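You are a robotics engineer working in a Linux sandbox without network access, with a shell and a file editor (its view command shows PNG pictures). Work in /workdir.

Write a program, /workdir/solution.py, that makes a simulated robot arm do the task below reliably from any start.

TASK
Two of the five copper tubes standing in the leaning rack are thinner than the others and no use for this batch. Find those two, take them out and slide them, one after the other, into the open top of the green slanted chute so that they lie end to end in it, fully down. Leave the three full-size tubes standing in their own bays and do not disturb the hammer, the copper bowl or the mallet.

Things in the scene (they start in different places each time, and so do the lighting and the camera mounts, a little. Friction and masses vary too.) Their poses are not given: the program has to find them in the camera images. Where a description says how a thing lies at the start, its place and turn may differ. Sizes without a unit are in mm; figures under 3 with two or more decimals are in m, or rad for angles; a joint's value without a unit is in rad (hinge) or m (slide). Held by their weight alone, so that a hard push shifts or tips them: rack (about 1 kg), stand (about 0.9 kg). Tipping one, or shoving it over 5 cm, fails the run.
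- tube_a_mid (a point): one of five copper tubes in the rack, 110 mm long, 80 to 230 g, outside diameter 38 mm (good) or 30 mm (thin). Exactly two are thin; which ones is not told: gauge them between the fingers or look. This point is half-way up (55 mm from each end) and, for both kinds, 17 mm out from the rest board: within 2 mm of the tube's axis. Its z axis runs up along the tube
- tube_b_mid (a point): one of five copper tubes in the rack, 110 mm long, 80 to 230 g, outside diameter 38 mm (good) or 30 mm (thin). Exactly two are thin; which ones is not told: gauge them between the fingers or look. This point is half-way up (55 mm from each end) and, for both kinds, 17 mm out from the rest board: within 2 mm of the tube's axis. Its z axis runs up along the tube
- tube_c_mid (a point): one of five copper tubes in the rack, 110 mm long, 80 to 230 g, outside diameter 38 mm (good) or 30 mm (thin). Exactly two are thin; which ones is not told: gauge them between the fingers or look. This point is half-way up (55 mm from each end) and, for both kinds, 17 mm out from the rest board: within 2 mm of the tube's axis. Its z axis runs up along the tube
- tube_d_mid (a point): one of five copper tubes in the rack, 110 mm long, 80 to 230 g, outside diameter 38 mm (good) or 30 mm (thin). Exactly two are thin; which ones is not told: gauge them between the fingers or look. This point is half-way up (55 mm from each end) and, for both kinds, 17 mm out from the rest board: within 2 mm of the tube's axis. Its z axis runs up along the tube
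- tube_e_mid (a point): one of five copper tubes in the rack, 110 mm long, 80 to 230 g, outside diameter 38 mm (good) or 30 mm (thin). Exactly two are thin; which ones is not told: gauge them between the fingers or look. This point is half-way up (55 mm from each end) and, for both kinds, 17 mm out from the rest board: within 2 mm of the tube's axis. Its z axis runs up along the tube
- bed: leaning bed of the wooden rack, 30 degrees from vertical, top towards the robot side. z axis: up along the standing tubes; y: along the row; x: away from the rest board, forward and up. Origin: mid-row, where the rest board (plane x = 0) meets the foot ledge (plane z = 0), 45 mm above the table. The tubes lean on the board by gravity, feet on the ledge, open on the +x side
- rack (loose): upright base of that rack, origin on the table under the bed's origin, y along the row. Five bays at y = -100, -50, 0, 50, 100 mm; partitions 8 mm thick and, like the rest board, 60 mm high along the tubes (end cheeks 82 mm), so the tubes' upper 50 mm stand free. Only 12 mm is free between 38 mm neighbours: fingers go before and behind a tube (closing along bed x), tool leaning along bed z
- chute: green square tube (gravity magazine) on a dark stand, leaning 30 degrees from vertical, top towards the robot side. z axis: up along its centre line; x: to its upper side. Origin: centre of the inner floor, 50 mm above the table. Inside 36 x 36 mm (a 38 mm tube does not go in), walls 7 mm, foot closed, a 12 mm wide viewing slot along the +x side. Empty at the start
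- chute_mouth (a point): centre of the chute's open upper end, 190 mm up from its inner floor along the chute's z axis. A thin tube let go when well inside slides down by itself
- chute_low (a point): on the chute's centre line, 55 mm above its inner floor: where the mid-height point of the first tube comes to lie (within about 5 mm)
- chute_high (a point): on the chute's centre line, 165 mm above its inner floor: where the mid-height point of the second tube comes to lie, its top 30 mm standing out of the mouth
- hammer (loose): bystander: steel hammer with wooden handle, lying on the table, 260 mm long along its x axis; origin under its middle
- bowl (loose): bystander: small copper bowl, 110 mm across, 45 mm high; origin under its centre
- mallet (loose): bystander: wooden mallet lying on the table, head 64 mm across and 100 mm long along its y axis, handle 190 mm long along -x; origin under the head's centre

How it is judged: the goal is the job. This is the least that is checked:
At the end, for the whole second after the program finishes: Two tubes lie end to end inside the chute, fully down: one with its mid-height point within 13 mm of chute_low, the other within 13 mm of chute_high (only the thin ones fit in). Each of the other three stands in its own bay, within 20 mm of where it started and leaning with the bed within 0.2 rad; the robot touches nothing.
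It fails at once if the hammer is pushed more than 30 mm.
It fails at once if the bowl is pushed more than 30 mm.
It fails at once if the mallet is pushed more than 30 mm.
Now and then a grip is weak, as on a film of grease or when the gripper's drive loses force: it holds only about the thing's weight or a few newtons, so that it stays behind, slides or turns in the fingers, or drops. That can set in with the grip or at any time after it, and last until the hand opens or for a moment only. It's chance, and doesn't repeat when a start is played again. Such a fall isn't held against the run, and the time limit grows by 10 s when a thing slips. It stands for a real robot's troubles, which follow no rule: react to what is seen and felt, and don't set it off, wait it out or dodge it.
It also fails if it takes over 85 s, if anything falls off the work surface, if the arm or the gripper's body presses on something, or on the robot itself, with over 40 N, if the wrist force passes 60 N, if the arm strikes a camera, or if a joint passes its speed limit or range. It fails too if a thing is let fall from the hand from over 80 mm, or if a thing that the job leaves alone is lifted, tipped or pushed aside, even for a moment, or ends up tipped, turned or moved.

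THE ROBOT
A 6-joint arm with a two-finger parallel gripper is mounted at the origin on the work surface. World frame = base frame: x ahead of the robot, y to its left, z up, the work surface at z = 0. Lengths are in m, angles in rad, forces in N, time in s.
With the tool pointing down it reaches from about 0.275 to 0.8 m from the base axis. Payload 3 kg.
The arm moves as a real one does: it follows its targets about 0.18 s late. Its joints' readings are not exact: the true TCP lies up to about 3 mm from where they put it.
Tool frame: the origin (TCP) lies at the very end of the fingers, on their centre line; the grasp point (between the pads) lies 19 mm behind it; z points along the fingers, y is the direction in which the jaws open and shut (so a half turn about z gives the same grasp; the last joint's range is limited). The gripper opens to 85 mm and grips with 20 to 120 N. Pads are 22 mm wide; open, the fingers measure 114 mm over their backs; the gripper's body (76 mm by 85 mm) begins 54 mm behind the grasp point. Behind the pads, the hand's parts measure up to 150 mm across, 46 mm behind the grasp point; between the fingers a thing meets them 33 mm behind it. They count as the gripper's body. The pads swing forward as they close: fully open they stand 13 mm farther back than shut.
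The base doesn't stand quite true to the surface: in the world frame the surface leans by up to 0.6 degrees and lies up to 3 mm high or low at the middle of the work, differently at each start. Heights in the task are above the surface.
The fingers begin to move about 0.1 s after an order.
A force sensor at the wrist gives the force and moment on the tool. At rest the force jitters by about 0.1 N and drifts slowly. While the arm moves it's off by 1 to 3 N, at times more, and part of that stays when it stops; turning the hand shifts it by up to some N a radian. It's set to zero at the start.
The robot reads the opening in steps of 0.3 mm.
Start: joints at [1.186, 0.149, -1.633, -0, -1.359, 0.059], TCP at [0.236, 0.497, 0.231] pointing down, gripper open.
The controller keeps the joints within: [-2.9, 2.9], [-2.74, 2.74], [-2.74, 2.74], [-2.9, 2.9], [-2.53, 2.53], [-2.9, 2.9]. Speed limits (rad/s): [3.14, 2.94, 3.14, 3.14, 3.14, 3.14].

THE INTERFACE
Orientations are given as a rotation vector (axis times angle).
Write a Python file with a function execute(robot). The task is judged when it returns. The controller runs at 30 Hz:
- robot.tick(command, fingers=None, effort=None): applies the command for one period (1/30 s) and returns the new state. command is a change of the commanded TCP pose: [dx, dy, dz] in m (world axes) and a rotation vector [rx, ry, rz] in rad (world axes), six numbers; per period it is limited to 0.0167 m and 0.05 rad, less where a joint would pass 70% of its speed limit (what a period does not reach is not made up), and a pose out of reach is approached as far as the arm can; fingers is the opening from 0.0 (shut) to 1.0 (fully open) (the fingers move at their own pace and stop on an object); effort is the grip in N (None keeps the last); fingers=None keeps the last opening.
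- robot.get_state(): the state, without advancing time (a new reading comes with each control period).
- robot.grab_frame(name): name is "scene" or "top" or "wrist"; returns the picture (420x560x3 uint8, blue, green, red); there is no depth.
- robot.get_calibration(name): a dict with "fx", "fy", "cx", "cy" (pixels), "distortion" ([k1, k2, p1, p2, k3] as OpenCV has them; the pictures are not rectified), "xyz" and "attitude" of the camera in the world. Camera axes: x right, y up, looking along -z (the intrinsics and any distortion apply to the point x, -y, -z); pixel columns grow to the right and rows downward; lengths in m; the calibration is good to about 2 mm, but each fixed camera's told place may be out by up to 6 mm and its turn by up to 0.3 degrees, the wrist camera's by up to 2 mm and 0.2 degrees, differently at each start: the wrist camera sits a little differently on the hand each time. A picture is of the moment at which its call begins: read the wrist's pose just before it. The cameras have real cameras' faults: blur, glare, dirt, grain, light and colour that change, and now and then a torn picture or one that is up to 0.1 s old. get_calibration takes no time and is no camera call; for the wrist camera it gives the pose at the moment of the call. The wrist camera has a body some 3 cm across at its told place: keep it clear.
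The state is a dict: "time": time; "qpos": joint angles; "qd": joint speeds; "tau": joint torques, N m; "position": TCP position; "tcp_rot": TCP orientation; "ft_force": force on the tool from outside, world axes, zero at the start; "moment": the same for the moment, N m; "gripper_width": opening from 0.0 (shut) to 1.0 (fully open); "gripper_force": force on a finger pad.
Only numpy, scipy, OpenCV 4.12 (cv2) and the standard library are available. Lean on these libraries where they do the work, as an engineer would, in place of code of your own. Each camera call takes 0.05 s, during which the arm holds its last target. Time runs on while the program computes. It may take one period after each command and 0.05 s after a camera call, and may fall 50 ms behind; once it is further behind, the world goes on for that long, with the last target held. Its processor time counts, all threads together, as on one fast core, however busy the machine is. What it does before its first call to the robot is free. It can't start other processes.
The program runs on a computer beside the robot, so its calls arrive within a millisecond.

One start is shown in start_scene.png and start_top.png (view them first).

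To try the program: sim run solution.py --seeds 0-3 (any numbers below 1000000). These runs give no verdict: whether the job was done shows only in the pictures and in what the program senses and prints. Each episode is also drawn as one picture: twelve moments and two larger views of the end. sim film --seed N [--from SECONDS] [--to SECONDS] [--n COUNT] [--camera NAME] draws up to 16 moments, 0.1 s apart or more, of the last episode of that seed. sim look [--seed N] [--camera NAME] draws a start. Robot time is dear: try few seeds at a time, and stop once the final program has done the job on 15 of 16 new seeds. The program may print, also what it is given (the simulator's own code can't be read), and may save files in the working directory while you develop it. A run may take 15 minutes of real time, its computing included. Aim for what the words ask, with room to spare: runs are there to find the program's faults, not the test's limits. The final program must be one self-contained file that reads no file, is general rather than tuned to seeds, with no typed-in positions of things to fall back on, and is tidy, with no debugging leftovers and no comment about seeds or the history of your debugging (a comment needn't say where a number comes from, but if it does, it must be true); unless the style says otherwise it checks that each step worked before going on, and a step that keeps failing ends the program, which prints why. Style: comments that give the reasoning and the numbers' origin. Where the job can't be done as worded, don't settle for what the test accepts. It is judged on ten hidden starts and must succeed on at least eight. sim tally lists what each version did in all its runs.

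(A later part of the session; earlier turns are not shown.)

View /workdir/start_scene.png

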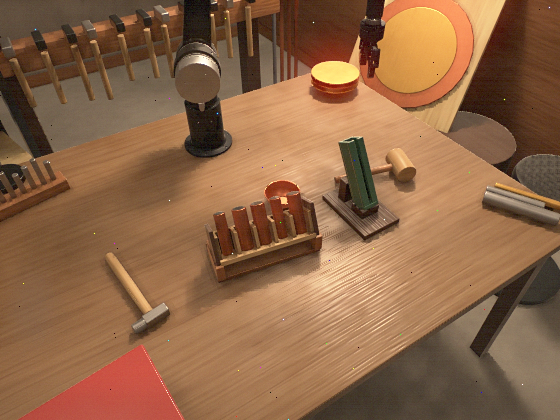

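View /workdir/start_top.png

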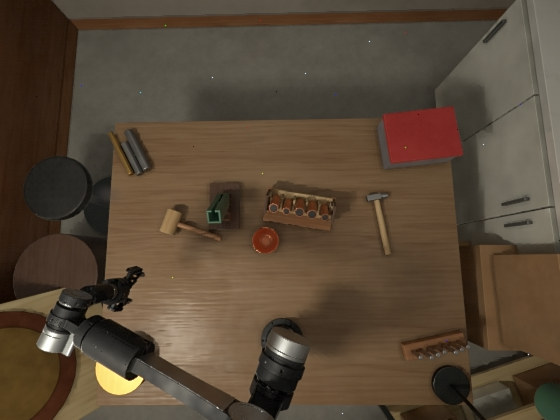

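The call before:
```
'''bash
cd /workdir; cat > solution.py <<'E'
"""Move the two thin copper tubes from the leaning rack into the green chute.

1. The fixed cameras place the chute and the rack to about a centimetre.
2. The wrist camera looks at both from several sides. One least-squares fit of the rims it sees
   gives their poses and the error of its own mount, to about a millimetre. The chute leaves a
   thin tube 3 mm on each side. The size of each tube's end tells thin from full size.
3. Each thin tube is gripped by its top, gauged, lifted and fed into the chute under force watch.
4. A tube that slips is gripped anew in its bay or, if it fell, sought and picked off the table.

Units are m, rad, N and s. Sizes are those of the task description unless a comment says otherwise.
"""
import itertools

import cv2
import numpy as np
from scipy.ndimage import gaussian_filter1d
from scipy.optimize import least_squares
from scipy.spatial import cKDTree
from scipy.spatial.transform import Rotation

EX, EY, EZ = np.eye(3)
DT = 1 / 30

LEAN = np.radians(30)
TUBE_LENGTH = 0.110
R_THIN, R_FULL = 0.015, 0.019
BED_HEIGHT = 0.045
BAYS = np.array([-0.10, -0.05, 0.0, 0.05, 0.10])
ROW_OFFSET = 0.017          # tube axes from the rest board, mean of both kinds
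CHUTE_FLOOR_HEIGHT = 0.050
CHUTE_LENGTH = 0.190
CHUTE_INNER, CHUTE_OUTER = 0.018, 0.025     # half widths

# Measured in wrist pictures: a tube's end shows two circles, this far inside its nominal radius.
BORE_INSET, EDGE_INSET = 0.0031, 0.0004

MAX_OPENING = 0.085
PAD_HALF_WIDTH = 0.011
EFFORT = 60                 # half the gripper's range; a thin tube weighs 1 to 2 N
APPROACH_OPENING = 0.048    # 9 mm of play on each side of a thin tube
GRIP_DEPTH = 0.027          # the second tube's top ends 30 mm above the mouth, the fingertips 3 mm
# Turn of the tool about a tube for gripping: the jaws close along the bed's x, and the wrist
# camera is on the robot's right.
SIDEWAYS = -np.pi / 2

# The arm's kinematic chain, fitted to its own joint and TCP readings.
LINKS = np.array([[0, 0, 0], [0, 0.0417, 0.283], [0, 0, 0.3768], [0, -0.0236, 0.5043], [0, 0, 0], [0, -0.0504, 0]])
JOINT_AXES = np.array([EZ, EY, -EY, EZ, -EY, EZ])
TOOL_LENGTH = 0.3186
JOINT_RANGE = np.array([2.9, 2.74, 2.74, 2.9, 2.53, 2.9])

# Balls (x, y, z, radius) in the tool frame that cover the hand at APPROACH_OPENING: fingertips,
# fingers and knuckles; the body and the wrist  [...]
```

View /workdir/m.png

```text
data/r_15234.pkl [481. 311. 215.] [486. -29. 140.] [0.019, 0.019, 0.015, 0.015, 0.019] 0.51 0.34 1.2 0.33
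data/r_27912.pkl [475. 110. 215.] [ 526. -218.  140.] [0.019, 0.015, 0.019, 0.015, 0.019] 0.35 0.29 0.98 0.33
data/r_32339.pkl [549. 170. 215.] [ 558. -139.  140.] [0.019, 0.015, 0.019, 0.015, 0.019] 0.29 0.29 1.11 0.32
data/r_38880.pkl [570. 148. 215.] [589. -95. 140.] [0.019, 0.015, 0.015, 0.019, 0.019] 0.26 0.24 1.08 0.41
data/r_86193.pkl [471. 214. 215.] [507. -91. 140.] [0.019, 0.019, 0.015, 0.015, 0.019] 0.3 0.21 0.98 0.33
data/r_93995.pkl [443. 273. 215.] [462. -82. 140.] [0.019, 0.015, 0.015, 0.019, 0.019] 0.25 0.21 0.98 0.34
data/r_9663.pkl [456. 305. 215.] [538. -19. 140.] [None, 0.019, 0.019, 0.015, 0.019] 0.32 0.22 0.94 0.33
data/r_97601.pkl [489. 151. 215.] [ 487. -244.  140.] [0.019, 0.019, 0.015, 0.015, 0.019] 0.37 0.24 0.98 0.37
```

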